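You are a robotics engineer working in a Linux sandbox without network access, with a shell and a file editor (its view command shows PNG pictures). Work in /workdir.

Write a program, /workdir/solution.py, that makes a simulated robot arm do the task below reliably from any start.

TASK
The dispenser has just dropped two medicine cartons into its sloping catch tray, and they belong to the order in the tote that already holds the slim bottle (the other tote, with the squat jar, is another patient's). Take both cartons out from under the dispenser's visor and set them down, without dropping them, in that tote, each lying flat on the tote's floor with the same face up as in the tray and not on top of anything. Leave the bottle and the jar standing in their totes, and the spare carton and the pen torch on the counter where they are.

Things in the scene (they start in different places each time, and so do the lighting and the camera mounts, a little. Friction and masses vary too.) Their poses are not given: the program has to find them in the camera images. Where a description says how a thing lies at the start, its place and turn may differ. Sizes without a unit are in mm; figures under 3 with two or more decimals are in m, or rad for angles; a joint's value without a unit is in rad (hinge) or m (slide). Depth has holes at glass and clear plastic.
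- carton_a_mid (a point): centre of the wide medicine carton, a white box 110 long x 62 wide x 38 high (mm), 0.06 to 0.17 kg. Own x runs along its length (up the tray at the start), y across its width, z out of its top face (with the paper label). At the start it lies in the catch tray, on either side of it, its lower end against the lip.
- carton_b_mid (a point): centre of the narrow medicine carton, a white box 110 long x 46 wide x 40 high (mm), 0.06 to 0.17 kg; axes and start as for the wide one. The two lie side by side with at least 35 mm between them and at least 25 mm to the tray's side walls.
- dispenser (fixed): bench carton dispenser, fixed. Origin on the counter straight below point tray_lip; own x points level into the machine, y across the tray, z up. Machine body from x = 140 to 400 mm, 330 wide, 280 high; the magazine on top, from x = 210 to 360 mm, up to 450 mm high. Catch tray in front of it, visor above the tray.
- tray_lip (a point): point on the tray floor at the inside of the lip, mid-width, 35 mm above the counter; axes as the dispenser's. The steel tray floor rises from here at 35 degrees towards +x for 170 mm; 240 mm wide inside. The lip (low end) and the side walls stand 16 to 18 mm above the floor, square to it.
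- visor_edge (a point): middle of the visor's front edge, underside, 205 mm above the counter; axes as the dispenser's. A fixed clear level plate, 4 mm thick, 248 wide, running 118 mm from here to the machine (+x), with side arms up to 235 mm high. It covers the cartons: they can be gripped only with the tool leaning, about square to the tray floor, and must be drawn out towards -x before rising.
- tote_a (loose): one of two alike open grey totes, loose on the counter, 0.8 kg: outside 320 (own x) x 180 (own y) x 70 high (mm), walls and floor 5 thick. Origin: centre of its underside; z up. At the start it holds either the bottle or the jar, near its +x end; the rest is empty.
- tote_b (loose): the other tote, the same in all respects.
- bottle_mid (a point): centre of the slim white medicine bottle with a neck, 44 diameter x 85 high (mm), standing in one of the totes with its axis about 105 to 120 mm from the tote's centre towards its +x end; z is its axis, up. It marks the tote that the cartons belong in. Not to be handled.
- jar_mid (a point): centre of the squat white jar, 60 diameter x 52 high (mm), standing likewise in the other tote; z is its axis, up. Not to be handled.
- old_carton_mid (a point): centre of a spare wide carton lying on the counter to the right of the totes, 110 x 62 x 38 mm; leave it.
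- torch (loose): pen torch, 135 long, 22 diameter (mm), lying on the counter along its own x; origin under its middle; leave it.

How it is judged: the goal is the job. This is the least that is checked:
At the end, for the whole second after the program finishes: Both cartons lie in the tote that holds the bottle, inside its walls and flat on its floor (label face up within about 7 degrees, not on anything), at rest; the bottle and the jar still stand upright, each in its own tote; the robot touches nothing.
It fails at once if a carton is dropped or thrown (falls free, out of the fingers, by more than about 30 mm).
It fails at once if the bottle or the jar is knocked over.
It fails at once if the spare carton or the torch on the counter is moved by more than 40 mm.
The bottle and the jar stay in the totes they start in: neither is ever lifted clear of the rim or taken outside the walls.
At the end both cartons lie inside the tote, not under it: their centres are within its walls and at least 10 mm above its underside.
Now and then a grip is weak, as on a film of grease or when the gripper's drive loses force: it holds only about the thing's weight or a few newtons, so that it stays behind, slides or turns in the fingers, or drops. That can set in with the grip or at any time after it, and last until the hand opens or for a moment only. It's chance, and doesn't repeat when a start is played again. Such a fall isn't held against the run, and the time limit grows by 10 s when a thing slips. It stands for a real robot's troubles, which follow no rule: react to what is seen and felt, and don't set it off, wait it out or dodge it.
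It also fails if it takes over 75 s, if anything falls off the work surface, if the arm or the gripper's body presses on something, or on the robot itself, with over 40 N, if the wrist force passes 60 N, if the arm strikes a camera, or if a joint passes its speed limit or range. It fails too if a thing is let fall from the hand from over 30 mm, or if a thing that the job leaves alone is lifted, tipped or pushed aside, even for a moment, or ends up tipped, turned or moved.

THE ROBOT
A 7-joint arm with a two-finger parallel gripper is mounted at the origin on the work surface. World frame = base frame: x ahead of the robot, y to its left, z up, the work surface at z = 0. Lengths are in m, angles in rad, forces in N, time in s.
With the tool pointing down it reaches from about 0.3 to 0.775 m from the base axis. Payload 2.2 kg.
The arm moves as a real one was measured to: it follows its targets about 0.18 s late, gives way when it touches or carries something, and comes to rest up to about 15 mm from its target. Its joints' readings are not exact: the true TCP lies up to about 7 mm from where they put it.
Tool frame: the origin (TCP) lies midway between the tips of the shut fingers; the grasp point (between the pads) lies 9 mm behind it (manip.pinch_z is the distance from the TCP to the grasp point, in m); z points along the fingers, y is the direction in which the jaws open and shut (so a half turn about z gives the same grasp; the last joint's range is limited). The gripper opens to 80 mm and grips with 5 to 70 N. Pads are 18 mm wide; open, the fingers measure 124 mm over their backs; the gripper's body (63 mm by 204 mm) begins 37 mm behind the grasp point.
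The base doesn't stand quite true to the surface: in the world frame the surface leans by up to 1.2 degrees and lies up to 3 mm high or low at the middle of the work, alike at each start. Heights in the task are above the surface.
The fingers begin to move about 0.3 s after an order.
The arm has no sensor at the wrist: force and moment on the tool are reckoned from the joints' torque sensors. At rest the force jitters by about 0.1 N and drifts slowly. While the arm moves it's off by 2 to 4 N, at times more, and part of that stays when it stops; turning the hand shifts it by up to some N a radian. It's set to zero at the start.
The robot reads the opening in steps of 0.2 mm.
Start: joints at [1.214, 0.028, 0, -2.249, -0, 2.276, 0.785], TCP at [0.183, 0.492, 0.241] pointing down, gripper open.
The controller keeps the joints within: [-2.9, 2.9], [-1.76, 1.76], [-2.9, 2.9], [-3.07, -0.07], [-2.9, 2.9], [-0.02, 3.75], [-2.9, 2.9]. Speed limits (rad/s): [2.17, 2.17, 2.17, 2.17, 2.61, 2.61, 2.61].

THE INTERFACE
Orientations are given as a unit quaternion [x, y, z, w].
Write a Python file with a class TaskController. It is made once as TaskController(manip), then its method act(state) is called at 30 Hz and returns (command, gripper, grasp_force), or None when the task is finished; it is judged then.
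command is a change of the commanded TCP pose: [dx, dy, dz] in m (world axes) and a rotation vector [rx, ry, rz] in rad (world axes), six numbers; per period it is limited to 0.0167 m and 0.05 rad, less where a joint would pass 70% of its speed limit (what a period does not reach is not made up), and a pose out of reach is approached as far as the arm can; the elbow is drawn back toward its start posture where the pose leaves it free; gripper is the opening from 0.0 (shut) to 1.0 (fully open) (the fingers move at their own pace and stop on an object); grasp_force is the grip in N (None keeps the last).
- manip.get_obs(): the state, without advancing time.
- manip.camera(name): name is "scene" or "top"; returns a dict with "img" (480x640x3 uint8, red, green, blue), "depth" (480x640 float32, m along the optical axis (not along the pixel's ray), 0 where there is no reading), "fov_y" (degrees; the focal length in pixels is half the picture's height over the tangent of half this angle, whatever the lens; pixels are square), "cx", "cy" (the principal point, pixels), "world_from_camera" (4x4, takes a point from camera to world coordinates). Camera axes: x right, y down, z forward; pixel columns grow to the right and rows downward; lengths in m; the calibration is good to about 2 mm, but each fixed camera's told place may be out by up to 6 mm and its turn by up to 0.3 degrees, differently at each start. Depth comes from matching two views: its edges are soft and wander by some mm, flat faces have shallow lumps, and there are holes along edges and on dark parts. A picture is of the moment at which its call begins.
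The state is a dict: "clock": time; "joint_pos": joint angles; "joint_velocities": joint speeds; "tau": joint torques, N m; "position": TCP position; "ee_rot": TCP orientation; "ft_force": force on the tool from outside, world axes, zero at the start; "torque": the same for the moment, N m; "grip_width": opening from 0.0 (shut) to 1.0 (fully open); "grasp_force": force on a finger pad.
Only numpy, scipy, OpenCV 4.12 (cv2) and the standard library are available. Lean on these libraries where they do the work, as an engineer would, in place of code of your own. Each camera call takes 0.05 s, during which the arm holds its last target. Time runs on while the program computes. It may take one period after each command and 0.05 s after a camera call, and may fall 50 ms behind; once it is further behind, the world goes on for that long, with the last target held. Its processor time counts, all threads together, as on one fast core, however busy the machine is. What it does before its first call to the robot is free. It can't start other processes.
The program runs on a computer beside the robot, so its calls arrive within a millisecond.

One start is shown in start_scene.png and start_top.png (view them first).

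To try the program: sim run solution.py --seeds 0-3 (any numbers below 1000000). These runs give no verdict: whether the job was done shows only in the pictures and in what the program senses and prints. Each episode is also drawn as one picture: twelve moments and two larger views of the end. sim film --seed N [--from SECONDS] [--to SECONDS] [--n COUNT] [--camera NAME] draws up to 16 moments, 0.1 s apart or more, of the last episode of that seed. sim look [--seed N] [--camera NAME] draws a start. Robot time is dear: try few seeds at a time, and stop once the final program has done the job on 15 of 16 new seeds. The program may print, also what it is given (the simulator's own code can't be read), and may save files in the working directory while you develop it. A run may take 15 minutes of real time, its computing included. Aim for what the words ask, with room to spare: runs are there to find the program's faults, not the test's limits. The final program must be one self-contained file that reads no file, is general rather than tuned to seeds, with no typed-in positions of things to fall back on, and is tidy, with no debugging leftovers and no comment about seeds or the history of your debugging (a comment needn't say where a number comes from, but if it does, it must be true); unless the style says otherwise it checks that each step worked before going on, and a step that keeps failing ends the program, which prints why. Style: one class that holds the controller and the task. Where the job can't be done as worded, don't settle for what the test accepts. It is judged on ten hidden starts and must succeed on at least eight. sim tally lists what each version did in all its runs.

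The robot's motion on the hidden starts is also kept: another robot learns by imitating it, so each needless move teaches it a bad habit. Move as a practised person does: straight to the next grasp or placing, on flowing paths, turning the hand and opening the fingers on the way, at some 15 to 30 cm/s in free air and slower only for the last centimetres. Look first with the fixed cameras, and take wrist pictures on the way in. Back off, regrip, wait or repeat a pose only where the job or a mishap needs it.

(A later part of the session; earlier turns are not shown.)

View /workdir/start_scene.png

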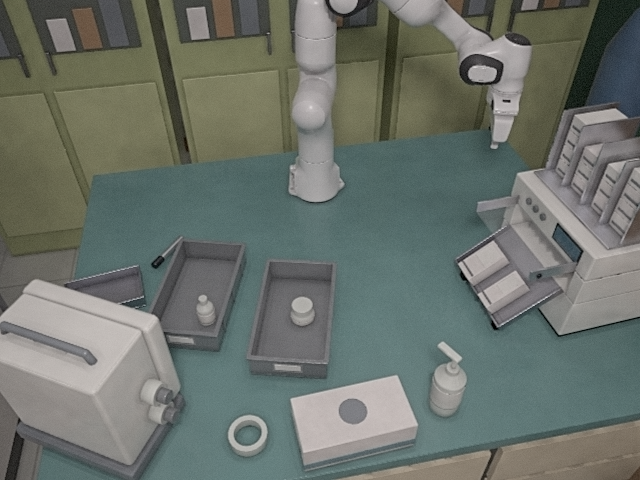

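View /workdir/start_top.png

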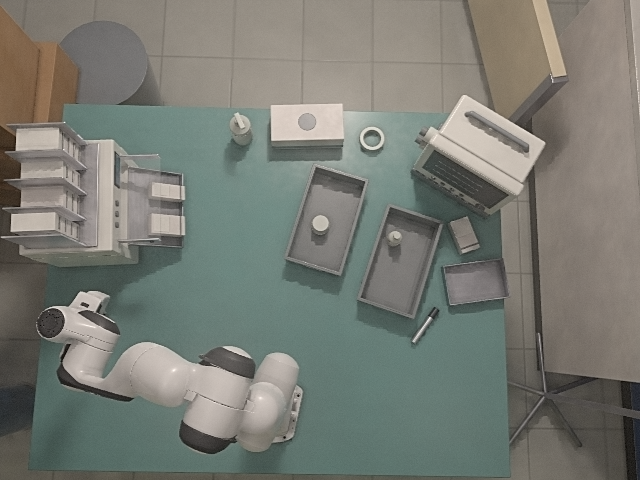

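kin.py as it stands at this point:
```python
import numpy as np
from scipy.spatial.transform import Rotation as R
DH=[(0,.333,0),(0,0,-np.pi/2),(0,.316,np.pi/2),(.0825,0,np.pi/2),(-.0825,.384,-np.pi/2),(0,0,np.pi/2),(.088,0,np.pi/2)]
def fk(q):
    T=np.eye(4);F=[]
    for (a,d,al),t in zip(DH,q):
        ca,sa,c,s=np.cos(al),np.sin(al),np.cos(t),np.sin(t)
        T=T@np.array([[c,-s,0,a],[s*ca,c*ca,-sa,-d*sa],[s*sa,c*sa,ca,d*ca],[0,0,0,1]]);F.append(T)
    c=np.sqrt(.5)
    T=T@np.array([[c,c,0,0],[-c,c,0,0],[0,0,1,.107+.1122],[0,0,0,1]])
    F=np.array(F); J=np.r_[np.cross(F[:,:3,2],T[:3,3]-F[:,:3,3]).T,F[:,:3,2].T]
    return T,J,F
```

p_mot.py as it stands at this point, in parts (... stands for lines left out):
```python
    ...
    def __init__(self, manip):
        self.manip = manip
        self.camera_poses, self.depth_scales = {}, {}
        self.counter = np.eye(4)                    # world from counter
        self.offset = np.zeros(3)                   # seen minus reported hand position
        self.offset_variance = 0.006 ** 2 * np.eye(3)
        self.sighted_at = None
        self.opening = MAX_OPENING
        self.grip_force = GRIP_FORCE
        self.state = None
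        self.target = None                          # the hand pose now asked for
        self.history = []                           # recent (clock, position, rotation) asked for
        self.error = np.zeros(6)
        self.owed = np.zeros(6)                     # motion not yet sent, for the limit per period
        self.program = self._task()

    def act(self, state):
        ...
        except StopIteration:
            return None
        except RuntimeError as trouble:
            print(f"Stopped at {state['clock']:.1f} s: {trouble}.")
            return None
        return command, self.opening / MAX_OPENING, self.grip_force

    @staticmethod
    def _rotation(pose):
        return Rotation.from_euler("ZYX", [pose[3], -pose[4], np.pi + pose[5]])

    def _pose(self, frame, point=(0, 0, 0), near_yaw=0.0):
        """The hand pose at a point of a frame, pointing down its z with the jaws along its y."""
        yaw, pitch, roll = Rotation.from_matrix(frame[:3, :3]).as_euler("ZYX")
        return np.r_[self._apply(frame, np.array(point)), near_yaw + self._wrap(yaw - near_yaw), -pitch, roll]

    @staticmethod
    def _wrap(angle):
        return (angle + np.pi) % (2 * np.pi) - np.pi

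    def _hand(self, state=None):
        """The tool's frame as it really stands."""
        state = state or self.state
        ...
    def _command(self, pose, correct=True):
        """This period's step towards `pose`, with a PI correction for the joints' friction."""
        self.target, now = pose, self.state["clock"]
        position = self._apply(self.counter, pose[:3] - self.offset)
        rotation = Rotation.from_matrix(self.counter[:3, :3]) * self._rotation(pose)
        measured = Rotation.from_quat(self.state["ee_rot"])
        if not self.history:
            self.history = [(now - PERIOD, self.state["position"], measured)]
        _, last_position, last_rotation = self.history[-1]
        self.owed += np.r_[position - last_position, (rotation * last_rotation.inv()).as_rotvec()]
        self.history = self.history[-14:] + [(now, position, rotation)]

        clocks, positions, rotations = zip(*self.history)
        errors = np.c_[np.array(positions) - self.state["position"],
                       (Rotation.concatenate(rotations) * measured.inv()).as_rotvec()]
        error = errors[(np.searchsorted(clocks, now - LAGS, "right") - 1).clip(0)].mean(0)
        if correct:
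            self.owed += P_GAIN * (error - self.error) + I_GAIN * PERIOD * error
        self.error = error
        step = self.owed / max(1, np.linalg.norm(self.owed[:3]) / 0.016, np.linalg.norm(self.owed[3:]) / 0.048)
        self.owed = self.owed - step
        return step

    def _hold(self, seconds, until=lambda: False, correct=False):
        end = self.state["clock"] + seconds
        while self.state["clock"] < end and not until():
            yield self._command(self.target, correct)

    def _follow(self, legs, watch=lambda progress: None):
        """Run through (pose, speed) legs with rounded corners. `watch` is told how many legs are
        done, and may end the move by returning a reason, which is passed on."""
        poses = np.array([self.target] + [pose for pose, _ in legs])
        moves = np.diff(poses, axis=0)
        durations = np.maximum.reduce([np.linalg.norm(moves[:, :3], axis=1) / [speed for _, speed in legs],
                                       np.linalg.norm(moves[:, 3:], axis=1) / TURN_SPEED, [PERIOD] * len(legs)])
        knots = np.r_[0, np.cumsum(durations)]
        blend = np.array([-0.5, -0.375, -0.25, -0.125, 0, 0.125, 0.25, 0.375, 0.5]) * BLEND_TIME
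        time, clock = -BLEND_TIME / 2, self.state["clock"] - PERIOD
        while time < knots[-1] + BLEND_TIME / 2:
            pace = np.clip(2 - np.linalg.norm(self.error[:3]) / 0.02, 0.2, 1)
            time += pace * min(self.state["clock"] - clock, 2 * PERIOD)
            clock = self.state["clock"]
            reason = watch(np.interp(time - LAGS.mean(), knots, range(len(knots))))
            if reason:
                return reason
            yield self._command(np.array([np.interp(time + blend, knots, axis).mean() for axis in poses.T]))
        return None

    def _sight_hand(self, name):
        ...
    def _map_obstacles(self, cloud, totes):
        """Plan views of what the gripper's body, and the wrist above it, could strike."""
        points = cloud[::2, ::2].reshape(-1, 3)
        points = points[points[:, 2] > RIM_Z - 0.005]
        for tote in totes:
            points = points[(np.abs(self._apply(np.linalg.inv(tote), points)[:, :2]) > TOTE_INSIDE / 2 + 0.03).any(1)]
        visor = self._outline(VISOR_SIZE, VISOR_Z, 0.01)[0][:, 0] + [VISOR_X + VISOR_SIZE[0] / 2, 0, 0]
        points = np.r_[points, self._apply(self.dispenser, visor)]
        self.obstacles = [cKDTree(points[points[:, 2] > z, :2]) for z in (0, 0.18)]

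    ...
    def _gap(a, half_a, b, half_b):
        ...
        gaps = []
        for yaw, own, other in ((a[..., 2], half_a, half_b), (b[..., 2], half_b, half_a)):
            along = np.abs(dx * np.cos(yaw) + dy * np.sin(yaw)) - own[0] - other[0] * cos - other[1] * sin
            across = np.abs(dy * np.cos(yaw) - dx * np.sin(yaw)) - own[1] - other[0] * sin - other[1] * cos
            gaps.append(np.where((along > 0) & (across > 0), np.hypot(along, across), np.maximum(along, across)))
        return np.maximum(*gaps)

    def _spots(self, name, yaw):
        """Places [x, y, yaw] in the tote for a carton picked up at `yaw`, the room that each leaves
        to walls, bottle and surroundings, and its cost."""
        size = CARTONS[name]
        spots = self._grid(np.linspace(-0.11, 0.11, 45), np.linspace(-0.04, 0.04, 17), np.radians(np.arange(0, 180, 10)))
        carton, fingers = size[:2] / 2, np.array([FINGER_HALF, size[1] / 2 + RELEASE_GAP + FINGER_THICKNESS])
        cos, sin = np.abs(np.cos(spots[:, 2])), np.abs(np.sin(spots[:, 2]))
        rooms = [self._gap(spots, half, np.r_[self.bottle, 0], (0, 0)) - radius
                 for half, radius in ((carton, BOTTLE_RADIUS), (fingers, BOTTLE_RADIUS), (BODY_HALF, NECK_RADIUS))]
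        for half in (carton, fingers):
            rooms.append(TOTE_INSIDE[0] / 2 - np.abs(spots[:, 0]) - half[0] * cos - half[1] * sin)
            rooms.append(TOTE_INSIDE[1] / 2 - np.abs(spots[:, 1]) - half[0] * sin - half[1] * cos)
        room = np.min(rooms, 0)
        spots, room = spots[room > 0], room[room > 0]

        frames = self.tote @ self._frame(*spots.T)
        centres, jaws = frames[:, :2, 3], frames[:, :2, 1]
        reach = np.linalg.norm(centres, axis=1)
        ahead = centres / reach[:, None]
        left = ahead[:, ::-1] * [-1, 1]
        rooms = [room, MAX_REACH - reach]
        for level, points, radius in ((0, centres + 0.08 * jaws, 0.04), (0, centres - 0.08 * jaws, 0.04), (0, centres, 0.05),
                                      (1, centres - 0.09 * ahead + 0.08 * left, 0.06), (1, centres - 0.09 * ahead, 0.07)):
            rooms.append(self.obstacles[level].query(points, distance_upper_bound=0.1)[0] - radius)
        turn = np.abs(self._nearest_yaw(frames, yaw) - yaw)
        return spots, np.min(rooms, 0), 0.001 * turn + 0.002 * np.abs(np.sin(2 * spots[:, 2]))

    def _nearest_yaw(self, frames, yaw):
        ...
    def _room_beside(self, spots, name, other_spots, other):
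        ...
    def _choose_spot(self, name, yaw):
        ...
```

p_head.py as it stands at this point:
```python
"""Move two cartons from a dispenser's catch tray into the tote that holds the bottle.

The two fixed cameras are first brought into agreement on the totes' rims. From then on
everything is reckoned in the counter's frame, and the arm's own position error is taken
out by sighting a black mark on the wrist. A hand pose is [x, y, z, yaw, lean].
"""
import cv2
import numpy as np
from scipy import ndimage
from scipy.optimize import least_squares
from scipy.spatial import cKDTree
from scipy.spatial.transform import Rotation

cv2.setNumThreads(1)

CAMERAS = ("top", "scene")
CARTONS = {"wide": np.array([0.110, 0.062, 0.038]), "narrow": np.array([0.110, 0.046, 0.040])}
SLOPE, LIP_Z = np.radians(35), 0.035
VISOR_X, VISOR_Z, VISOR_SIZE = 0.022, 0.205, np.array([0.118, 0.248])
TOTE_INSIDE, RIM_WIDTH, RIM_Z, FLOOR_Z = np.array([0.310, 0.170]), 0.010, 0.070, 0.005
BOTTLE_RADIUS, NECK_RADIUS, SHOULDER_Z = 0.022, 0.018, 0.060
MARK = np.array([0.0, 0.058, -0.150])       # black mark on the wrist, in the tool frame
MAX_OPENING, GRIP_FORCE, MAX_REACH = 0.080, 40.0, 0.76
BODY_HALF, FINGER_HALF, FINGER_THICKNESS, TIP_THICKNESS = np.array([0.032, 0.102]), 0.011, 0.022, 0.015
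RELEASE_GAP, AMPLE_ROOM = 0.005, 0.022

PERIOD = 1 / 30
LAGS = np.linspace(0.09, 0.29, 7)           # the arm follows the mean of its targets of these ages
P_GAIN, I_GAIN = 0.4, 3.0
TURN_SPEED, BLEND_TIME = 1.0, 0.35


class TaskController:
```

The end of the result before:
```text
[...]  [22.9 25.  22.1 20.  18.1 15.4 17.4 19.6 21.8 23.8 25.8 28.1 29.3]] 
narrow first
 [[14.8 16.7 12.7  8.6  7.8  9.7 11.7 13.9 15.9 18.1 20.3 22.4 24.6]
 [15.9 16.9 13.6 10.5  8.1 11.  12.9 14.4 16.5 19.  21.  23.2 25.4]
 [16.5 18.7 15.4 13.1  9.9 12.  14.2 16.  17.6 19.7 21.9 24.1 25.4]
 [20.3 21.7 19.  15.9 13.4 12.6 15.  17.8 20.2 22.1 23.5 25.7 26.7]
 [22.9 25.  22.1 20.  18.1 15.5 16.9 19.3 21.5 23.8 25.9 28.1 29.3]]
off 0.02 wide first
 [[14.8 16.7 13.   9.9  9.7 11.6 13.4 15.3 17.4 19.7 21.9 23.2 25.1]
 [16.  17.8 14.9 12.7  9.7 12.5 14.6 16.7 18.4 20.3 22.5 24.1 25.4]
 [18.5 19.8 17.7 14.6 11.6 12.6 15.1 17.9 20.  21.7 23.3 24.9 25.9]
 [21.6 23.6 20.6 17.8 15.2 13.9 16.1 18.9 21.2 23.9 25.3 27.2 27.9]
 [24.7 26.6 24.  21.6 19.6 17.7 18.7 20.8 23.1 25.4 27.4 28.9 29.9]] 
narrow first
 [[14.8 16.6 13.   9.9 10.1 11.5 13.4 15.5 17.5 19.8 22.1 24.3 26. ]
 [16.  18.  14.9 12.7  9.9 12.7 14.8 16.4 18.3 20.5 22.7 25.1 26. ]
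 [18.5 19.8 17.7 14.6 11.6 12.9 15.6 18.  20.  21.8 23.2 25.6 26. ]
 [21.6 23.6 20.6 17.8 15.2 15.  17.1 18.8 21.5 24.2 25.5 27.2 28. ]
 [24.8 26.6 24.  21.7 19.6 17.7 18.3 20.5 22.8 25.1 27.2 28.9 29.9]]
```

```bash
cd /workdir; python3 - <<'E'
s=open('p_mot.py').read()
# controller
a=s.index("        if correct:\n");b=s.index("        self.error = error\n")
s=s[:a]+'''        if correct:
            step = step + I_GAIN * PERIOD * error
            step += self._slack_step(step) + P_GAIN * (error - self.error)
        self.owed += step
'''+s[b:]
s=s.replace("        self.owed += np.r_[position - last_position","        step = np.r_[position - last_position")
s=s.replace("    def _hold(self",'''    def _slack_step(self, step):
        """A joint moves only once its target leads it by its slack: supply that lead at once."""
        joints, frame, frames = self.state["joint_pos"], np.eye(4), []
        for (length, rise, twist), angle in zip(LINKS, joints):
            cos, sin = np.cos(twist), np.sin(twist)
            link = [[1, 0, 0, length], [0, cos, -sin, 0], [0, sin, cos, 0], [0, 0, 0, 1]]
            frame = frame @ link @ self._frame(0, 0, angle, rise)
            frames.append(frame)
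        axes, origins = np.array(frames)[:, :3, 2], np.array(frames)[:, :3, 3]
        jacobian = np.c_[np.cross(axes, self.state["position"] - origins), axes].T
        turns = jacobian.T @ np.linalg.solve(jacobian @ jacobian.T + 0.002 * np.eye(6), step)
        lead = np.clip(self.lead + SLACK_GAIN * turns, -SLACK, SLACK)
        change, self.lead = lead - self.lead, lead
        return jacobian @ change

    def _hold(self''')
s=s.replace("        self.program =","        self.lead = np.zeros(7)\n        self.placed = {}                            # [x, y, yaw] in the tote of the cartons set down\n        self.program =")
a=s.index("        self.obstacles = [");b=s.index("    @staticmethod\n    def _gap")
s=s[:a]+'''        self.obstacles = []
        for z in (0, 0.18):
            free = np.ones((400, 400))
            free[tuple(np.rint(points[points[:, 2] > z, :2] / MAP_CELL + 200).astype(int).clip(0, 399).T)] = 0
            self.obstacles.append(ndimage.distance_transform_edt(free) * MAP_CELL)

'''+s[b:]
s=s[:s.index("    def _spots(")]+'''    def _room(self, spots, size):
        """The room that a carton, and the hand on it, leave at each [x, y, yaw] in the tote."""
        carton, fingers = size[:2] / 2, (FINGER_HALF, size[1] / 2 + RELEASE_GAP + FINGER_THICKNESS)
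        cos, sin = np.abs(np.cos(spots[:, 2])), np.abs(np.sin(spots[:, 2]))
        rooms = [self._gap(spots, half, np.r_[self.bottle, 0], (0, 0)) - radius - BOTTLE_MARGIN
                 for half, radius in ((carton, BOTTLE_RADIUS), (fingers, BOTTLE_RADIUS), (BODY_HALF, NECK_RADIUS))]
        for half in (carton, fingers):
            rooms.append(TOTE_INSIDE[0] / 2 - np.abs(spots[:, 0]) - half[0] * cos - half[1] * sin)
            rooms.append(TOTE_INSIDE[1] / 2 - np.abs(spots[:, 1]) - half[0] * sin - half[1] * cos)

        frames = self.tote @ self._frame(*spots.T)
        centres, jaws = frames[:, :2, 3], frames[:, :2, 1]
        reach = np.linalg.norm(centres, axis=1)
        ahead = centres / reach[:, None]
        wrist = centres - 0.09 * ahead
        rooms.append(MAX_REACH - reach)
        for level, points, radius in ((0, centres + 0.08 * jaws, 0.035), (0, centres - 0.08 * jaws, 0.035),
                                      (1, centres, 0.06), (1, wrist, 0.07), (1, wrist + 0.08 * ahead[:, ::-1] * [-1, 1], 0.06)):
            rooms.append(self._sample(self.obstacles[level], points[:, ::-1] / MAP_CELL + 200) - radius)
        return np.min(rooms, 0)

    def _room_beside(self, spots, size, other_spots, other_size):
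        """The room between a carton with the fingers on it and one that already lies in the tote."""
        tips = FINGER_HALF, size[1] / 2 + RELEASE_GAP + TIP_THICKNESS
        return np.minimum(*(self._gap(spots, half, other_spots, other_size[:2] / 2) for half in (size[:2] / 2, tips)))

    def _nearest_yaw(self, frames, yaw):
        """Of the two hand yaws that fit each level frame, the nearer to `yaw` that the last joint allows."""
        options = yaw + self._wrap(np.arctan2(frames[..., 1, 0], frames[..., 0, 0])[..., None] - yaw + [0, np.pi])
        last_joint = np.pi / 4 + np.arctan2(frames[..., 1, 3], frames[..., 0, 3])[..., None] - options
        choice = (np.abs(options - yaw) + 10 * (np.abs(last_joint) > 2.5)).argmin(-1)
        return np.take_along_axis(options, choice[..., None], -1)[..., 0]

    def _plan_spots(self, names):
        """The roomiest places for the cartons still to be set down, in that order."""
        yaw = self._pose(self.tray)[3]

        def rate(layouts):
            lying, rooms, cost = dict(self.placed), [], 0
            for name, spots in zip(names, layouts.swapaxes(0, 1)):
                rooms.append(self._room(spots, CARTONS[name]))
                rooms += [self._room_beside(spots, CARTONS[name], lying[n], CARTONS[n]) for n in lying]
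                lying[name] = spots
                turn = self._wrap(2 * (spots[:, 2] + self._pose(self.tote)[3] - yaw)) / 2
                cost += 0.0005 * (np.abs(turn) + np.abs(np.sin(2 * spots[:, 2])))
            return np.min(rooms, 0).clip(max=AMPLE_ROOM) - cost

        random, bounds = np.random.default_rng(0), np.array([0.11, 0.04, np.pi / 2])
        layouts = random.uniform(-bounds, bounds, (12000, len(names), 3))
        for spread in np.geomspace(0.015, 0.0005, 30):
            ratings = rate(layouts)
            kept = layouts[np.argsort(-ratings)[:200]]
            layouts = np.concatenate([kept + random.normal(0, spread, kept.shape) * [1, 1, 15] for _ in range(3)] + [kept])
        self.dbg4 = ratings.max() #DBG
        if ratings.max() < 0:
            raise RuntimeError("there is no room for the cartons in the tote")
        return dict(zip(names, kept[0]))

'''
open('p_mot.py','w').write(s)
s=open('p_head.py').read()
s=s.replace('0.022, 0.018, 0.060','0.022, 0.014, 0.060').replace('-0.150]','-0.152]').replace('np.array([0.032, 0.102]), 0.011, 0.022, 0.015','(0.019, 0.102), 0.011, 0.026, 0.017')
s=s.replace('RELEASE_GAP, AMPLE_ROOM = 0.005, 0.022','RELEASE_GAP, AMPLE_ROOM, BOTTLE_MARGIN, MAP_CELL = 0.003, 0.02, 0.002, 0.005\nHOLD_Z, CARRY_Z = 0.025, 0.15\nFAST, MEDIUM, SLOW = 0.26, 0.13, 0.05')
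s=s.replace('TURN_SPEED,','''LINKS = np.array([[0, 0, 0, 0.0825, -0.0825, 0, 0.088], [0.333, 0, 0.316, 0, 0.384, 0, 0],
                  np.radians([0, -90, 90, 90, -90, 90, 90])]).T
SLACK, SLACK_GAIN = np.array([0.003, 0.013, 0.003, 0.015, 0.012, 0.009, 0.018]), 3.0
TURN_SPEED,''').replace('from scipy.spatial import cKDTree\n','')
open('p_head.py','w').write(s)
E
cat > p_task.py <<'E'
    # ------------------------------------------------------------------ the task

    def _task(self):
        self._survey()
        for name in CAMERAS:
            self._sight_hand(name)
        self.target = self._pose(self._hand() @ np.diag([1, -1, -1, 1]))
        order = sorted(CARTONS, key=lambda name: -np.linalg.solve(self.tray, self.cartons[name])[1, 3])
        self.spots = self._plan_spots(order)
        print('plan', self.dbg4 * 1e3, self.bottle * 1e3, self.spots) #DBG
        self.state = self.manip.get_obs()
        for name in order:
            yield from self._pick(name)
            yield from self._place(name)
        yield from self._follow(self._way_up())
        yield from self._hold(0.2)

    def _way_up(self):
        if self.target[2] > CARRY_Z - 0.02:
            return []
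        return [(np.r_[self.target[:2], self.target[2] + 0.015, self.target[3:]], MEDIUM),
                (np.r_[self.target[:2], CARRY_Z, self.target[3:]], FAST)]

    def _mouth(self, carton):
        """The pose in front of the visor through which the hand goes to and from a carton."""
        y = np.linalg.solve(self.dispenser, carton)[1, 3]
        return self._pose(self.dispenser, (MOUTH[0], y, MOUTH[1])) + [0, 0, 0, 0, MOUTH[2], 0]

    def _pick(self, name):
        carton, size = self.cartons[name], CARTONS[name]
        legs = self._way_up()
        x, y, _ = self._apply(np.linalg.inv(self.dispenser), self.target[:3])
        if x > CORNER[0] and y > CORNER[1]:
            legs.append((self._pose(self.dispenser, CORNER), FAST))
        legs += [(self._mouth(carton), FAST), (self._pose(carton, (0, 0, 0.075)), MEDIUM),
                 (self._pose(carton, (0, 0, 0.05)), MEDIUM * .7), (self._pose(carton, (0, 0, HOLD_Z)), SLOW)]
        sightings = [(len(legs) - 3.8, "top"), (len(legs) - 3.6, "scene"), (len(legs) - 3.2, "top"), (len(legs) - 3, "scene")]

        def watch(progress):
            self.phase = 'in', progress - len(legs) #DBG
            if self._hand()[2, 3] > 0.11:
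                self.opening = min(MAX_OPENING, size[1] + 0.02)
            if sightings and progress > sightings[0][0]:
                self._sight_hand(sightings.pop(0)[1])

        yield from self._follow(legs, watch)
        self.opening = 0
        self.phase = 'close', 0 #DBG
        yield from self._hold(0.25, correct=True)
        yield from self._hold(1.0, lambda: self.state["grasp_force"] > 0.7 * GRIP_FORCE)

    def _place(self, name):
        carton, size = self.cartons[name], CARTONS[name]
        spot = self.tote @ self._frame(*self.spots[name])
        yaw = self._nearest_yaw(spot, self.target[3])

        def over(z):
            return np.r_[spot[:2, 3], z, yaw, 0, 0]

        down = FLOOR_Z + HOLD_Z
        legs = [(self._pose(carton, (0.002, 0, 0.075)), MEDIUM), (self._mouth(carton), FAST * .8), (over(CARRY_Z), FAST),
                (over(down + 0.02), MEDIUM), (over(down - 0.003), SLOW)]
        sightings = [(2.7, "top"), (2.9, "scene")]

        def watch(progress):
            self.phase = 'carry', progress #DBG
            if sightings and progress > sightings[0][0]:
                self._sight_hand(sightings.pop(0)[1])

        yield from self._follow(legs, watch)
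        self.opening = size[1] + 2 * RELEASE_GAP
        self.phase = 'open', 0 #DBG
        yield from self._hold(1.0, lambda: self.state["grip_width"] * MAX_OPENING > self.opening - 0.002)
        self.placed[name] = self.spots[name]

E
sed -i 's/^FAST, MEDIUM/MOUTH, CORNER = (-0.05, 0.165, np.radians(25)), (-0.03, 0.17, 0.235)\nFAST, MEDIUM/' p_head.py
cat > build.sh <<'E'
cat p_head.py p_task.py p_mot.py p_geo.py > dev.py
E
cat > off.py <<'E'
import pickle,sys,time,numpy as np
from kin import fk,R
from multiprocessing import Pool
np.set_printoptions(precision=1,suppress=True,linewidth=220)
Q0=np.array([1.214,0.028,0,-2.249,0,2.276,0.785]); VM=np.array([2.17]*4+[2.61]*3)*.7/30; W=np.r_[0,[.6]*5,0]
def box(P,c,h): return np.linalg.norm(np.maximum(abs(P-c)-h,0),axis=1)
HS=np.array([(0,y,z,r) for y in np.linspace(-.083,.083,9) for z,r in((-.065,.02),(-.09,.027),(-.112,.03))]+[(0,0,-.15,.045),(0,0,-.19,.048),(0,0,-.24,.05),(0,.06,-.132,.03),(0,.05,-.02,.016),(0,-.05,-.02,.016),(0,.045,-.005,.01),(0,-.045,-.005,.01)])
class Sim:
    def __init__(s,seed):
        s.d=pickle.load(open(f'data/{seed}.pkl','rb'));s.k={};s.t=0;s.q=Q0.copy();s.qc=Q0.copy();s.h=[(-1,Q0)];g=np.random.default_rng(seed)
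        s.db=np.array([.004,.016,.003,.018,.015,.011,.021])*g.uniform(.7,1.35,7); s.T=np.array([.065,.12,.07,.12,.075,.085,.09]); s.w=.08; s.bias=g.normal(0,.25,7)*s.db; s.sat=0
    def camera(s,n): s.k[n]=s.k.get(n,0)+1; s.adv(.05); return s.d[n+('' if s.k[n]%2 else '2')]
    def adv(s,dt):
        for i in range(round(dt*60)):
            s.t+=1/60; u=[q for t,q in s.h[-12:] if t<=s.t-.095]; u=u[-1]; e=u+s.bias-s.q; s.q=s.q+np.sign(e)*np.maximum(abs(e)-s.db,0)*(1-np.exp(-1/60/s.T))
    def get_obs(s):
        T=fk(s.q)[0]; return dict(clock=s.t,joint_pos=s.q,position=T[:3,3],ee_rot=R.from_matrix(T[:3,:3]).as_quat(),grip_width=s.w/.08,grasp_force=40*(s.w<.04),ft_force=np.zeros(3))
    def step(s,c,g):
        q=s.qc;T,J,_=fk(q); pt=T[:3,3]+c[:3];Rt=R.from_rotvec(c[3:]).as_matrix()@T[:3,:3]; nv=np.linalg.svd(J)[2][-1]; qn=q+nv*(nv@(W*(Q0-q)))/30
        for i in range(3):
            T,J,_=fk(qn); qn=qn+J.T@np.linalg.solve(J@J.T+1e-4*np.eye(6),np.r_[pt-T[:3,3],R.from_matrix(Rt@T[:3,:3].T).as_rotvec()])
        d=qn-q;k=np.max(abs(d)/VM); s.sat+=k>1; s.qc=q+d/max(1,k); s.h.append((s.t,s.qc)); s.adv(1/30); s.w+=np.clip(g*.08-s.w,-.003,.003)
def run(a):
    seed,over=a; G={'print':lambda *a:None}; exec(open('dev.py').read(),G); G.update(over); TC=G['TaskController']
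    m=Sim(seed); c=TC(m); c._sight_hand=lambda n:(m.adv(.05),True)[1]; c._holds=lambda *a:True; c._check_placed=lambda *a:True; c._lies_in_tote=lambda *a:True; c.phase=('in',-9); Qs=[];cl=9;cc=9;eg=[];ep=[];last=None; Z=[]
    while (r:=c.act(m.get_obs())) is not None:
        m.step(r[0],r[1]); Qs.append(m.q); T,J,F=fk(m.q); Di=np.linalg.inv(c.counter@c.dispenser); H=c._hand(m.get_obs())
        P=np.r_[c._apply(T,HS[:,:3]),c._apply(F[4],np.array([[0,0,0],[0,.08,0],[0,.08,-.08],[0,-.02,0],[0,.03,-.2]]))]; rad=np.r_[HS[:,3],.055,.05,.04,.055,.055]; P=c._apply(Di,P)
        cl=min(cl,min((box(P,np.array(a),np.array(b))-rad).min() for a,b in(((.081,0,.207),(.059,.124,.002)),((.081,.127,.22),(.059,.003,.015)),((.081,-.127,.22),(.059,.003,.015)),((.27,0,.14),(.13,.165,.14)),((.285,0,.36),(.075,.165,.09)))))
        if c.phase[0]=='carry' and .5<c.phase[1]<2.5:
            P=c._apply(np.linalg.inv(c.dispenser)@H,np.array([[x,y,z] for x in np.linspace(-.055,.055,12) for y in(-.03,.03) for z in(.025,-.015)])); cc=min(cc,box(P,np.array([.081,0,.207]),np.array([.059,.124,.002])).min()); Z+=list(P[P[:,0]<-.04,2])
        if c.phase[0]=='in' and c.phase[1]>-.6 or c.phase[0]=='close':
            f=min(c.cartons.values(),key=lambda f:np.linalg.norm(f[:3,3]-H[:3,3])); e=np.linalg.solve(f,H)[:3,3]-[0,0,G['HOLD_Z']]; eg.append(e*[1,1,c.phase[0]=='close' and m.w<.062])
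        if c.phase[0] in('carry','open') and H[2,3]<.1 and (c.phase[1]>3 or c.phase[0]=='open'): ep.append([np.linalg.norm(H[:2,3]-c.target[:2]),np.linalg.norm((R.from_matrix(H[:3,:3])*c._rotation(c.target).inv()).as_rotvec())*.1])
    Qs=np.array(Qs); return np.r_[seed,m.t,c.dbg4*1e3,cl*1e3,cc*1e3,min(Z)*1e3,abs(np.array(eg)).max(0)*1e3,np.max(ep,0)*1e3,m.sat,Qs[:,0].max(),Qs[:,2].min(),Qs[:,3].min(),Qs[:,5].max(),abs(Qs[:,6]).max(),abs(np.diff(Qs,axis=0)).sum()]
HD='seed T room clr cartonclr zlow eg(3) ep(2) sat q1max q3min q4min q6max q7 travel'
def many(over={},seeds=range(32)):
    with Pool(4) as p: return np.array(p.map(run,[(s,over) for s in seeds]))
if __name__=='__main__':
    o=many(); print(HD);print(o);print(o.mean(0))
E
sh build.sh; time OMP_NUM_THREADS=1 python3 off.py
```

```text
seed T room clr cartonclr zlow eg(3) ep(2) sat q1max q3min q4min q6max q7 travel
[[ 0.  16.3 17.9 28.3 17.5 84.2  2.1  5.2  2.6  7.1  1.2 65.   1.2 -0.5 -2.7  3.2  1.3 32.7]
 [ 1.  19.7 13.6 15.1 20.  80.7  1.   0.8  1.   3.3  1.8  7.   1.2 -0.3 -2.7  2.9  1.3 21.9]
 [ 2.  17.1 15.4 30.4 20.4 79.8  3.2  2.8  1.8  4.5  1.4 10.   1.2 -0.3 -2.6  2.9  1.5 21.9]
 [ 3.  16.7 13.5  4.5 19.8 82.2  1.1  2.2  1.1  5.8  1.2 13.   1.2 -0.6 -2.7  2.9  1.5 23.1]
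 [ 4.  16.2 18.9 24.9 20.8 80.2  1.4  1.2  1.   3.9  1.2 16.   1.2 -0.3 -2.5  2.8  1.3 20.7]
 [ 5.  17.9  7.9 28.  15.8 80.3  2.2  1.2  1.5  5.   1.6 74.   1.3 -0.7 -2.8  3.1  1.4 34.2]
 [ 6.  15.7  3.8 24.1 20.7 81.7  1.3  2.3  0.9  4.8  1.1 16.   1.2 -0.5 -2.6  2.9  1.4 20.4]
 [ 7.  19.6 14.  19.5  8.3 82.3  1.8  1.6  2.6  3.9  1.5 46.   2.7 -2.  -2.9  3.6  1.5 33.9]
 [ 8.  16.2 10.  24.9 17.1 86.2  0.5  1.   1.   2.9  1.4 28.   1.2 -0.4 -2.7  2.9  1.4 24.4]
 [ 9.  20.  19.2 29.5 18.2 81.9  1.9  1.7  0.8  5.3  1.6 16.   1.2 -0.4 -2.6  2.9  1.8 28.1]
 [10.  17.4 16.4 30.9 18.  81.3  0.9  1.4  1.3  3.9  1.2 19.   1.2 -0.3 -2.5  3.   1.8 25.1]
 [11.  20.2  5.6 24.5 20.  80.4  1.   1.3  1.   3.8  1.6 14.   1.2 -0.4 -2.6  2.9  1.4 25.2]
 [12.  17.4  3.9 22.7 22.4 77.8  1.7  1.1  1.3  4.2  1.8  8.   1.2 -0.4 -2.5  2.9  1.4 18.4]
 [13.  17.8 14.  25.7 18.6 81.   0.9  2.   0.9  4.1  3.3 23.   1.2 -0.4 -2.7  2.9  1.4 24.9]
 [14.  16.4 10.9 28.9 15.9 81.1  3.8  4.9  1.2  5.9  2.   3.   1.2 -0.2 -2.5  3.   1.2 22.1]
 [15.  19.2 15.3 27.2 23.1 77.9  1.2  1.   0.9  5.7  2.3  4.   1.2 -0.3 -2.7  3.   1.2 21.4]
 [16.  18.  12.6 20.8 19.1 81.8  1.   1.6  1.2  3.7  1.3 17.   1.2 -0.6 -2.7  2.8  1.8 26.5]
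 [17.  18.5  9.3 20.4 20.4 81.7  2.3  2.4  1.3  3.5  1.4 12.   1.2 -0.6 -2.6  2.8  1.8 21.8]
 [18.  19.2 10.6 25.  22.1 76.8  6.8  2.3  0.6  3.7  1.7  2.   1.2 -0.1 -2.4  3.3  1.9 25.3]
 [19.  19.  11.8 17.8 12.4 80.3  2.7  1.   3.6  4.4  2.9 31.   2.3 -1.9 -2.9  3.4  1.5 30.6]
 [20.  18.9 10.8 24.6 17.7 86.5  1.   3.   1.1  4.1  1.1 52.   1.4 -0.6 -2.9  3.1  1.4 33.8]
 [21.  15.8 18.5 28.9 21.9 79.7  4.3  3.4  2.9  4.1  1.1  9.   1.2 -0.3 -2.3  2.8  1.2 17. ]
 [22.  15.8  9.1 29.2 16.9 82.   2.   1.7  1.   4.4  1.4 14.   1.2 -0.3 -2.5  2.9  1.2 20.9]
 [23.  18.9 16.9 18.3 21.2 79.6  2.   1.1  1.3  5.7  1.5 11.   1.2 -0.5 -2.8  3.   1.4 24.3]
 [24.  16.5  5.3 20.  18.8 81.8  0.8  0.9  0.9  3.6  1.3 18.   1.2 -0.5 -2.7  2.8  1.4 24.4]
 [25.  16.6 12.9 31.2 18.9 81.   2.1  1.5  1.2  5.2  1.6 11.   1.2 -0.3 -2.5  2.8  1.3 20.8]
 [26.  17.6 19.2 28.9 16.2 80.1  2.   1.4  0.7  3.6  2.3 12.   1.2 -0.4 -2.4  3.1  1.2 24. ]
 [27.  17.2 17.  30.2 17.5 81.4  0.9  1.9  1.3  4.3  1.5 26.   1.2 -0.4 -2.6  3.   1.4 25.2]
 [28.  21.2 17.6 28.9 18.4 77.   2.3  2.3  0.7  5.2  2.3 14.   1.2 -0.4 -2.6  3.1  1.8 29.1]
 [29.  17.1 11.2 28.6 17.2 78.6  3.2  1.9  1.3  3.7  1.5 21.   1.2 -0.4 -2.5  3.1  1.2 26.3]
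 [30.  20.6  9.9 12.6 20.9 81.1  0.9  1.   0.8  4.4  1.3  2.   1.2 -0.4 -2.5  2.7  1.7 19.8]
 [31.  20.8 18.5 26.6 19.4 80.3  2.8  2.6  0.7  3.1  1.8  0.   1.2 -0.2 -2.4  3.2  1.2 25.8]]
[15.5 18.  12.9 24.4 18.6 80.9  2.   1.9  1.3  4.4  1.6 19.2  1.3 -0.5 -2.6  3.   1.4 24.8]

real	0m8.681s
user	0m31.822s
sys	0m0.792s
```

```bash
cd /workdir; cat > off2.py <<'E'
from off import *
np.set_printoptions(precision=2)
def trace(seed,over={}):
    G={'print':lambda *a:None}; exec(open('dev.py').read(),G); G.update(over); m=Sim(seed); c=G['TaskController'](m); c._sight_hand=lambda n:(m.adv(.05),True)[1]; c._holds=lambda *a:True; c._lies_in_tote=lambda *a:True;c.phase=('in',-9);i=0
    while (r:=c.act(m.get_obs())) is not None:
        m.step(r[0],r[1]); i+=1
        if i%6==0: print('%.1f %s %.1f'%(m.t,*c.phase),m.q,c.error[:3]*1e3,m.sat)
        if m.t>float(sys.argv[2]): break
    print(c.dispenser[:2,3],c._pose(c.dispenser)[3])
trace(int(sys.argv[1]))
E
python3 off2.py 7 8; python3 off2.py 5 9
```

```text
0.5 in -5.0 [ 1.21  0.03 -0.   -2.25  0.    2.28  0.78] [ 0.14 -0.09  0.62] 0
0.7 in -5.0 [ 1.2  -0.01 -0.02 -2.3   0.    2.29  0.76] [-2.45  0.85  1.  ] 0
0.9 in -4.7 [ 1.16 -0.09 -0.05 -2.4   0.    2.3   0.72] [-4.29 -0.17 -0.22] 0
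1.1 in -4.4 [ 1.11 -0.19 -0.09 -2.51 -0.01  2.32  0.68] [-3.23 -0.54 -0.75] 0
1.3 in -4.2 [ 1.05 -0.27 -0.14 -2.61 -0.04  2.36  0.62] [-3.92  0.57 -0.84] 0
1.5 in -3.8 [ 1.   -0.32 -0.21 -2.72 -0.04  2.52  0.52] [-5.13 -0.55 -2.04] 0
1.8 in -3.3 [ 1.06 -0.31 -0.4  -2.84  0.1   2.83  0.26] [  4.8   -7.23 -11.88] 5
2.1 in -2.9 [ 1.37 -0.24 -0.69 -2.86  0.41  3.01 -0.06] [ 24.09 -11.45 -15.82] 11
2.3 in -2.7 [ 1.63 -0.22 -0.93 -2.86  0.6   3.07 -0.23] [ 34.63   0.24 -11.35] 17
2.5 in -2.6 [ 1.94 -0.23 -1.22 -2.83  0.7   3.15 -0.35] [28.94  6.97 -7.99] 23
2.7 in -2.3 [ 2.22 -0.31 -1.53 -2.81  0.69  3.27 -0.39] [15.76  9.01 -7.21] 26
2.9 in -1.9 [ 2.44 -0.45 -1.76 -2.77  0.62  3.41 -0.42] [ 7.39  3.99 -6.97] 26
3.1 in -1.1 [ 2.56 -0.55 -1.88 -2.73  0.58  3.49 -0.43] [ 4.67  2.11 -5.24] 26
3.3 in -0.7 [ 2.63 -0.61 -1.95 -2.7   0.56  3.53 -0.44] [ 2.58  0.36 -3.58] 26
3.5 in -0.3 [ 2.67 -0.65 -2.   -2.67  0.54  3.56 -0.44] [ 1.1  -0.22 -2.49] 26
3.7 close 0.0 [ 2.7  -0.67 -2.02 -2.66  0.54  3.57 -0.44] [ 0.05 -0.22 -2.14] 26
3.9 close 0.0 [ 2.71 -0.68 -2.03 -2.65  0.53  3.58 -0.44] [-0.47 -0.32 -1.47] 26
4.1 carry 0.0 [ 2.71 -0.68 -2.03 -2.65  0.53  3.58 -0.44] [-0.53 -0.6  -0.82] 26
4.3 carry 0.0 [ 2.66 -0.67 -1.99 -2.67  0.53  3.57 -0.44] [-0.66 -2.09 -2.11] 26
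4.5 carry 0.5 [ 2.55 -0.59 -1.89 -2.72  0.54  3.51 -0.41] [-1.69 -1.43 -3.53] 26
4.7 carry 1.1 [ 2.33 -0.45 -1.69 -2.78  0.56  3.39 -0.36] [-2.68 -2.97 -7.63] 30
4.9 carry 1.7 [ 2.04 -0.33 -1.41 -2.82  0.56  3.25 -0.33] [-6.45 -9.63 -4.97] 36
5.1 carry 2.0 [ 1.73 -0.28 -1.16 -2.85  0.54  3.16 -0.33] [ -7.5  -24.07   1.11] 42
5.3 carry 2.1 [ 1.43 -0.27 -0.98 -2.87  0.42  3.05 -0.32] [ -3.1  -34.36   1.5 ] 45
5.5 carry 2.1 [ 1.2  -0.27 -0.88 -2.88  0.3   2.95 -0.32] [  0.95 -19.67   5.18] 45
5.7 carry 2.2 [ 1.05 -0.29 -0.86 -2.87  0.22  2.84 -0.38] [ 3.49 -5.71  6.4 ] 45
5.9 carry 2.3 [ 0.93 -0.29 -0.88 -2.83  0.16  2.75 -0.49] [ 2.46 -9.24  0.49] 45
6.1 carry 2.4 [ 0.85 -0.24 -0.92 -2.77  0.13  2.67 -0.62] [ 1.06 -7.92 -1.68] 45
6.3 carry 2.5 [ 0.79 -0.16 -0.95 -2.69  0.14  2.61 -0.77] [ 0.8  -5.41 -0.67] 45
6.5 carry 2.6 [ 0.72 -0.06 -0.97 -2.6   0.22  2.56 -0.94] [ 0.55 -3.03 -0.63] 45
6.7 carry 2.7 [ 0.58  0.09 -0.93 -2.48  0.31  2.5  -1.13] [-0.18  4.87 -1.37] 45
6.9 carry 2.8 [ 0.44  0.2  -0.87 -2.39  0.35  2.46 -1.26] [ 1.31  1.9  -1.5 ] 45
7.2 carry 2.9 [ 0.28  0.32 -0.78 -2.26  0.37  2.44 -1.37] [-0.98  0.75 -0.41] 45
7.4 carry 3.1 [ 0.19  0.38 -0.7  -2.21  0.39  2.45 -1.41] [-1.44 -4.23 -0.81] 45
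7.6 carry 3.4 [ 0.1   0.43 -0.62 -2.2   0.41  2.5  -1.44] [-2.41 -3.12 -0.99] 45
7.8 carry 3.6 [ 0.03  0.48 -0.54 -2.19  0.43  2.55 -1.45] [-2.74 -0.84 -1.71] 45
8.0 carry 3.9 [-0.04  0.52 -0.47 -2.18  0.43  2.6  -1.46] [-2.75 -0.02 -2.42] 45
[0.42 0.26] 1.0961725926981005
0.5 in -4.0 [ 1.21  0.03 -0.   -2.26  0.    2.28  0.79] [ 0.03 -0.    0.69] 0
0.7 in -4.0 [ 1.19  0.   -0.02 -2.31  0.    2.34  0.79] [-3.73  0.07  2.4 ] 0
0.9 in -3.8 [ 1.15 -0.05 -0.06 -2.42 -0.    2.46  0.77] [-6.05 -1.2  -0.22] 0
1.2 in -3.6 [ 1.09 -0.11 -0.11 -2.56 -0.01  2.62  0.75] [-3.52 -0.9  -1.25] 0
1.4 in -3.4 [ 1.02 -0.13 -0.17 -2.67 -0.01  2.79  0.71] [-2.07  0.29 -1.15] 0
1.6 in -3.3 [ 1.   -0.13 -0.25 -2.74  0.07  2.94  0.62] [-1.91 -0.36 -4.48] 0
1.8 in -3.1 [ 1.1  -0.08 -0.39 -2.76  0.37  3.08  0.36] [ 5.48 -4.97 -2.53] 6
2.1 in -2.7 [ 1.18 -0.03 -0.42 -2.75  0.73  3.11  0.05] [29.98 -3.11 -1.88] 12
2.3 in -2.6 [ 1.17  0.02 -0.38 -2.68  1.07  3.12 -0.24] [ 35.71   8.04 -10.14] 18
2.5 in -2.5 [ 1.11  0.08 -0.31 -2.59  1.44  3.12 -0.58] [ 29.71  11.12 -11.67] 24
2.7 in -2.3 [ 1.09  0.16 -0.3  -2.48  1.79  3.12 -0.94] [19.03  9.15 -8.95] 26
2.9 in -1.9 [ 1.13  0.24 -0.37 -2.39  2.05  3.06 -1.2 ] [ 9.28  4.2  -5.13] 26
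3.1 in -1.1 [ 1.16  0.32 -0.42 -2.33  2.15  3.02 -1.3 ] [ 4.15 -0.2  -4.67] 26
3.3 in -0.7 [ 1.19  0.37 -0.45 -2.29  2.2   2.98 -1.32] [ 1.4  -0.84 -2.78] 26
3.5 in -0.3 [ 1.21  0.42 -0.48 -2.27  2.22  2.96 -1.32] [ 0.54 -0.64 -1.13] 26
3.7 close 0.0 [ 1.23  0.44 -0.5  -2.26  2.23  2.94 -1.32] [ 0.25 -0.26 -0.35] 26
3.9 close 0.0 [ 1.24  0.45 -0.51 -2.26  2.23  2.94 -1.32] [-0.04 -0.14  0.26] 26
4.1 close 0.0 [ 1.26  0.45 -0.53 -2.26  2.23  2.93 -1.32] [-0.93 -0.49 -0.27] 26
4.3 carry 0.0 [ 1.27  0.45 -0.54 -2.26  2.23  2.93 -1.31] [-1.52 -1.57 -0.75] 26
4.5 carry 0.1 [ 1.28  0.42 -0.55 -2.29  2.2   2.94 -1.29] [0.34 1.75 3.9 ] 26
4.7 carry 0.6 [ 1.29  0.34 -0.55 -2.34  2.13  2.98 -1.24] [-0.35  1.64  2.98] 26
4.9 carry 1.2 [ 1.26  0.22 -0.5  -2.43  1.88  3.06 -1.02] [-0.34 -1.63  2.79] 32
5.1 carry 1.8 [ 1.24  0.13 -0.48 -2.53  1.52  3.1  -0.69] [-7.84 -9.34  5.8 ] 38
5.3 carry 2.1 [ 1.21  0.07 -0.51 -2.62  1.16  3.11 -0.36] [ -4.12 -22.94   6.59] 44
5.5 carry 2.2 [ 1.15  0.04 -0.58 -2.66  0.79  3.08 -0.06] [  7.17 -28.86   5.64] 48
5.7 carry 2.2 [ 1.06  0.03 -0.62 -2.66  0.53  2.99  0.15] [ 10.87 -17.73   6.82] 48
5.9 carry 2.4 [ 0.97  0.04 -0.65 -2.59  0.43  2.89  0.22] [  5.9  -11.13  -2.87] 48
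6.1 carry 2.5 [ 0.86  0.11 -0.65 -2.49  0.4   2.78  0.23] [ 4.09 -8.18 -5.67] 48
6.3 carry 2.6 [ 0.75  0.21 -0.64 -2.36  0.4   2.67  0.24] [ 2.83 -1.99 -3.67] 48
6.5 carry 2.7 [ 0.6   0.34 -0.61 -2.19  0.4   2.53  0.25] [-0.28  2.07 -2.  ] 49
6.7 carry 2.9 [ 0.49  0.44 -0.59 -2.03  0.4   2.41  0.3 ] [ 1.96 -0.02 -1.8 ] 49
7.0 carry 3.0 [ 0.38  0.55 -0.53 -1.89  0.39  2.34  0.31] [-0.75 -8.99 -1.49] 49
7.2 carry 3.3 [ 0.32  0.6  -0.48 -1.84  0.38  2.35  0.32] [-2.84 -6.82 -2.05] 49
7.4 carry 3.6 [ 0.27  0.64 -0.42 -1.84  0.37  2.39  0.33] [-2.63 -3.67 -1.37] 49
7.6 carry 3.8 [ 0.22  0.68 -0.37 -1.84  0.36  2.44  0.34] [-1.11 -1.94 -0.62] 49
7.8 carry 4.1 [ 0.18  0.71 -0.33 -1.83  0.34  2.47  0.35] [-1.95 -1.12 -1.8 ] 49
8.0 carry 4.6 [ 0.15  0.73 -0.29 -1.82  0.32  2.49  0.36] [-1.02 -0.53 -0.68] 49
8.2 carry 5.0 [ 0.12  0.74 -0.26 -1.82  0.3   2.51  0.38] [-0.35 -0.23 -0.04] 49
8.4 open 0.0 [ 0.1   0.74 -0.24 -1.82  0.28  2.52  0.39] [-0.04 -0.1   0.31] 49
8.6 open 0.0 [ 0.08  0.74 -0.22 -1.82  0.25  2.52  0.41] [ 0.33 -0.02  1.75] 49
8.8 open 0.0 [ 0.07  0.74 -0.2  -1.82  0.23  2.52  0.42] [0.73 0.04 3.13] 49
9.0 in -6.0 [ 0.05  0.74 -0.19 -1.82  0.21  2.52  0.43] [1.07 0.07 4.3 ] 49
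[0.46 0.25] 0.7368185475492206
```

```bash
cd /workdir; python3 - <<'E'
s=open('p_mot.py').read()
a=s.index("        if correct:\n");b=s.index("    def _hold(self")
s=s[:a]+'''        jacobian = self._jacobian(self.state["joint_pos"] + LAGS.mean() * self.state["joint_velocities"])
        inverse = jacobian.T @ np.linalg.inv(jacobian @ jacobian.T + 1e-4 * np.eye(6))
        self.load = np.abs(inverse @ step / JOINT_STEPS).max()
        if correct:
            # A joint moves only once its target leads it by its slack: that lead is supplied at once.
            step = step + I_GAIN * PERIOD * error
            lead = np.clip(self.lead + SLACK_GAIN * inverse @ step, -SLACK, SLACK)
            step += jacobian @ (lead - self.lead) + P_GAIN * (error - self.error)
            self.lead = lead
        self.error = error
        self.owed += step
        step = self.owed / max(1, np.abs(inverse @ self.owed / JOINT_STEPS).max(),
                               np.linalg.norm(self.owed[:3]) / 0.016, np.linalg.norm(self.owed[3:]) / 0.048)
        self.owed = self.owed - step
        return step

    def _jacobian(self, joints):
        frames = np.array(list(accumulate(self.links @ self._frame(0, 0, joints, LINKS[:, 1]), np.matmul)))
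        axes, origins = frames[:, :3, 2], frames[:, :3, 3]
        return np.c_[np.cross(axes, origins[-1] + TOOL_LENGTH * axes[-1] - origins), axes].T

'''+s[b:]
s=s.replace("        self.lead = np.zeros(7)\n","""        self.lead = np.zeros(7)                     # of each joint's target, against friction
        self.load = 0.0                             # the path's last step, as a share of the joints' limits
        self.links = np.array([self._rigid([length, 0, 0], [twist, 0, 0]) for length, _, twist in LINKS])
""")
s=s.replace('''            pace = np.clip(2 - np.linalg.norm(self.error[:3]) / 0.02, 0.2, 1)
            time += pace * min(self.state["clock"] - clock, 2 * PERIOD)
''','''            elapsed = min(self.state["clock"] - clock, CATCH * PERIOD)
            advance = min(elapsed, LOADMAX * advance / max(self.load, 0.01))
            time += advance
''').replace('time, clock = -BLEND_TIME / 2, self.state["clock"] - PERIOD','time, clock, advance = -BLEND_TIME / 2, self.state["clock"] - PERIOD, PERIOD')
open('p_mot.py','w').write(s)
s=open('p_head.py').read()
s=s.replace('import cv2\n','from itertools import accumulate\n\nimport cv2\n').replace('TURN_SPEED,','CATCH,LOADMAX=1.5,.75\nTOOL_LENGTH, JOINT_STEPS = 0.219, 0.62 * PERIOD * np.array([2.17] * 4 + [2.61] * 3)\nTURN_SPEED,')
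s=s.replace('MOUTH, CORNER = (-0.05, 0.165, np.radians(25)), (-0.03, 0.17, 0.235)','MOUTH, MOUTH_IN, CORNER = (-0.05, 0.165, .44, 0),(-0.05, 0.165, .44, 0), (-0.03, 0.17, 0.235,0,0)\nORDER=-1')
open('p_head.py','w').write(s)
s=open('p_task.py').read()
s=s.replace('def _mouth(self, carton)','def _mouth(self, carton, MOUTH)').replace('[0, 0, 0, 0, MOUTH[2], 0]','[0, 0, 0, 0, *MOUTH[2:]]').replace('self._mouth(carton), FAST)','self._mouth(carton, MOUTH_IN), FAST)').replace('self._mouth(carton), FAST *','self._mouth(carton, MOUTH), FAST *').replace('self._pose(self.dispenser, CORNER)','self._pose(self.dispenser, CORNER[:3]) + [0,0,0,0,*CORNER[3:]]').replace('-np.linalg.solve(self.tray','ORDER*np.linalg.solve(self.tray')
open('p_task.py','w').write(s)
s=open('off.py').read()
s=s.replace("joint_pos=s.q,","joint_pos=s.q,joint_velocities=s.v,").replace("s.sat=0\n","s.sat=0;s.v=np.zeros(7)\n").replace("s.q=s.q+np.sign(e)*np.maximum(abs(e)-s.db,0)*(1-np.exp(-1/60/s.T))","s.v=60*np.sign(e)*np.maximum(abs(e)-s.db,0)*(1-np.exp(-1/60/s.T));s.q=s.q+s.v/60")
open('off.py','w').write(s)
E
sh build.sh; cat > o3.py <<'E'
from off import *
S=[0,5,7,19,20,8,3,30,1,18,31,12]
def t(o):
    r=many(o,S); print(o,'\n   T %.1f clr %.0f cc %.0f sat %.0f travel %.1f'%(r[:,1].mean(),r[:,3].min(),r[:,4].min(),r[:,11].mean(),r[:,-1].mean()),'q1',r[:,12],r[:,6:11].mean(0))
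if __name__=='__main__':
  t({});t({'ORDER':1})
  for z in(.135,.165):
    for lean in(.2,.45):
      for roll in(-.3,0,.3): t({'MOUTH_IN':(-.05,z,lean,roll)})
E
OMP_NUM_THREADS=1 python3 o3.py
```

```text
{} 
   T 19.5 clr 5 cc 14 sat 1 travel 27.0 q1 [1.2 1.3 2.7 2.3 1.4 1.2 1.2 1.2 1.2 1.2 1.2 1.2] [2.1 1.5 1.1 3.8 1.6]
{'ORDER': 1} 
   T 19.7 clr 5 cc 16 sat 0 travel 27.1 q1 [1.2 1.2 1.2 1.2 1.2 1.2 1.2 1.2 1.2 1.2 1.2 1.2] [2.3 1.5 1.1 3.8 1.5]
{'MOUTH_IN': (-0.05, 0.135, 0.2, -0.3)} 
   T 19.7 clr 5 cc 9 sat 5 travel 29.2 q1 [1.2 1.2 1.2 2.3 1.4 1.2 1.2 1.2 1.2 1.2 1.2 1.2] [2.  2.  1.5 4.2 2. ]
{'MOUTH_IN': (-0.05, 0.135, 0.2, 0)} 
   T 19.3 clr 5 cc 14 sat 1 travel 26.5 q1 [1.2 1.2 1.2 1.2 1.2 1.2 1.2 1.2 1.2 1.2 1.2 1.2] [2.3 1.3 1.3 3.7 1.6]
{'MOUTH_IN': (-0.05, 0.135, 0.2, 0.3)} 
   T 19.4 clr 5 cc 16 sat 0 travel 26.8 q1 [1.2 1.2 1.2 1.2 1.2 1.2 1.2 1.2 1.2 1.2 1.2 1.2] [3.  2.9 0.9 3.8 1.5]
{'MOUTH_IN': (-0.05, 0.135, 0.45, -0.3)} 
   T 20.1 clr 5 cc 12 sat 6 travel 32.0 q1 [1.2 1.2 1.2 2.3 1.2 1.2 1.2 1.2 1.2 1.2 1.2 1.2] [3.4 3.2 1.1 4.6 2.1]
{'MOUTH_IN': (-0.05, 0.135, 0.45, 0)} 
   T 19.2 clr 5 cc 14 sat 0 travel 26.3 q1 [1.2 1.2 1.6 2.3 1.2 1.2 1.2 1.2 1.2 1.2 1.2 1.2] [2.  1.4 1.2 3.8 1.6]
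{'MOUTH_IN': (-0.05, 0.135, 0.45, 0.3)} 
   T 19.2 clr 5 cc 16 sat 0 travel 26.4 q1 [1.2 1.3 1.2 1.2 1.2 1.2 1.2 1.2 1.2 1.2 1.2 1.2] [2.3 2.6 1.1 3.8 1.6]
{'MOUTH_IN': (-0.05, 0.165, 0.2, -0.3)} 
   T 19.7 clr 5 cc 10 sat 4 travel 29.5 q1 [1.2 1.2 1.4 2.3 1.2 1.2 1.2 1.2 1.2 1.2 1.2 1.2] [2.3 1.5 1.2 4.  2. ]
{'MOUTH_IN': (-0.05, 0.165, 0.2, 0)} 
   T 19.5 clr 5 cc 16 sat 0 travel 26.5 q1 [1.2 1.2 1.2 1.2 1.2 1.2 1.2 1.2 1.2 1.2 1.2 1.2] [2.1 1.4 0.9 3.8 1.5]
{'MOUTH_IN': (-0.05, 0.165, 0.2, 0.3)} 
   T 19.4 clr 5 cc 16 sat 0 travel 27.0 q1 [1.2 1.2 1.2 1.2 1.2 1.2 1.2 1.2 1.2 1.2 1.2 1.2] [3.2 2.9 1.  3.9 1.5]
{'MOUTH_IN': (-0.05, 0.165, 0.45, -0.3)} 
   T 19.9 clr 5 cc 13 sat 4 travel 30.9 q1 [1.2 1.2 1.2 2.3 1.2 1.2 1.2 1.2 1.2 1.2 1.2 1.2] [3.7 2.5 1.2 4.5 2.1]
{'MOUTH_IN': (-0.05, 0.165, 0.45, 0)} 
   T 19.4 clr 5 cc 14 sat 1 travel 27.0 q1 [1.2 1.3 2.7 2.3 1.5 1.2 1.2 1.2 1.2 1.2 1.2 1.2] [2.1 1.5 1.2 3.8 1.6]
{'MOUTH_IN': (-0.05, 0.165, 0.45, 0.3)} 
   T 19.3 clr 5 cc 16 sat 0 travel 26.6 q1 [1.3 1.3 1.3 1.2 1.2 1.2 1.2 1.2 1.2 1.2 1.2 1.2] [2.1 2.6 1.  3.9 1.6]
```

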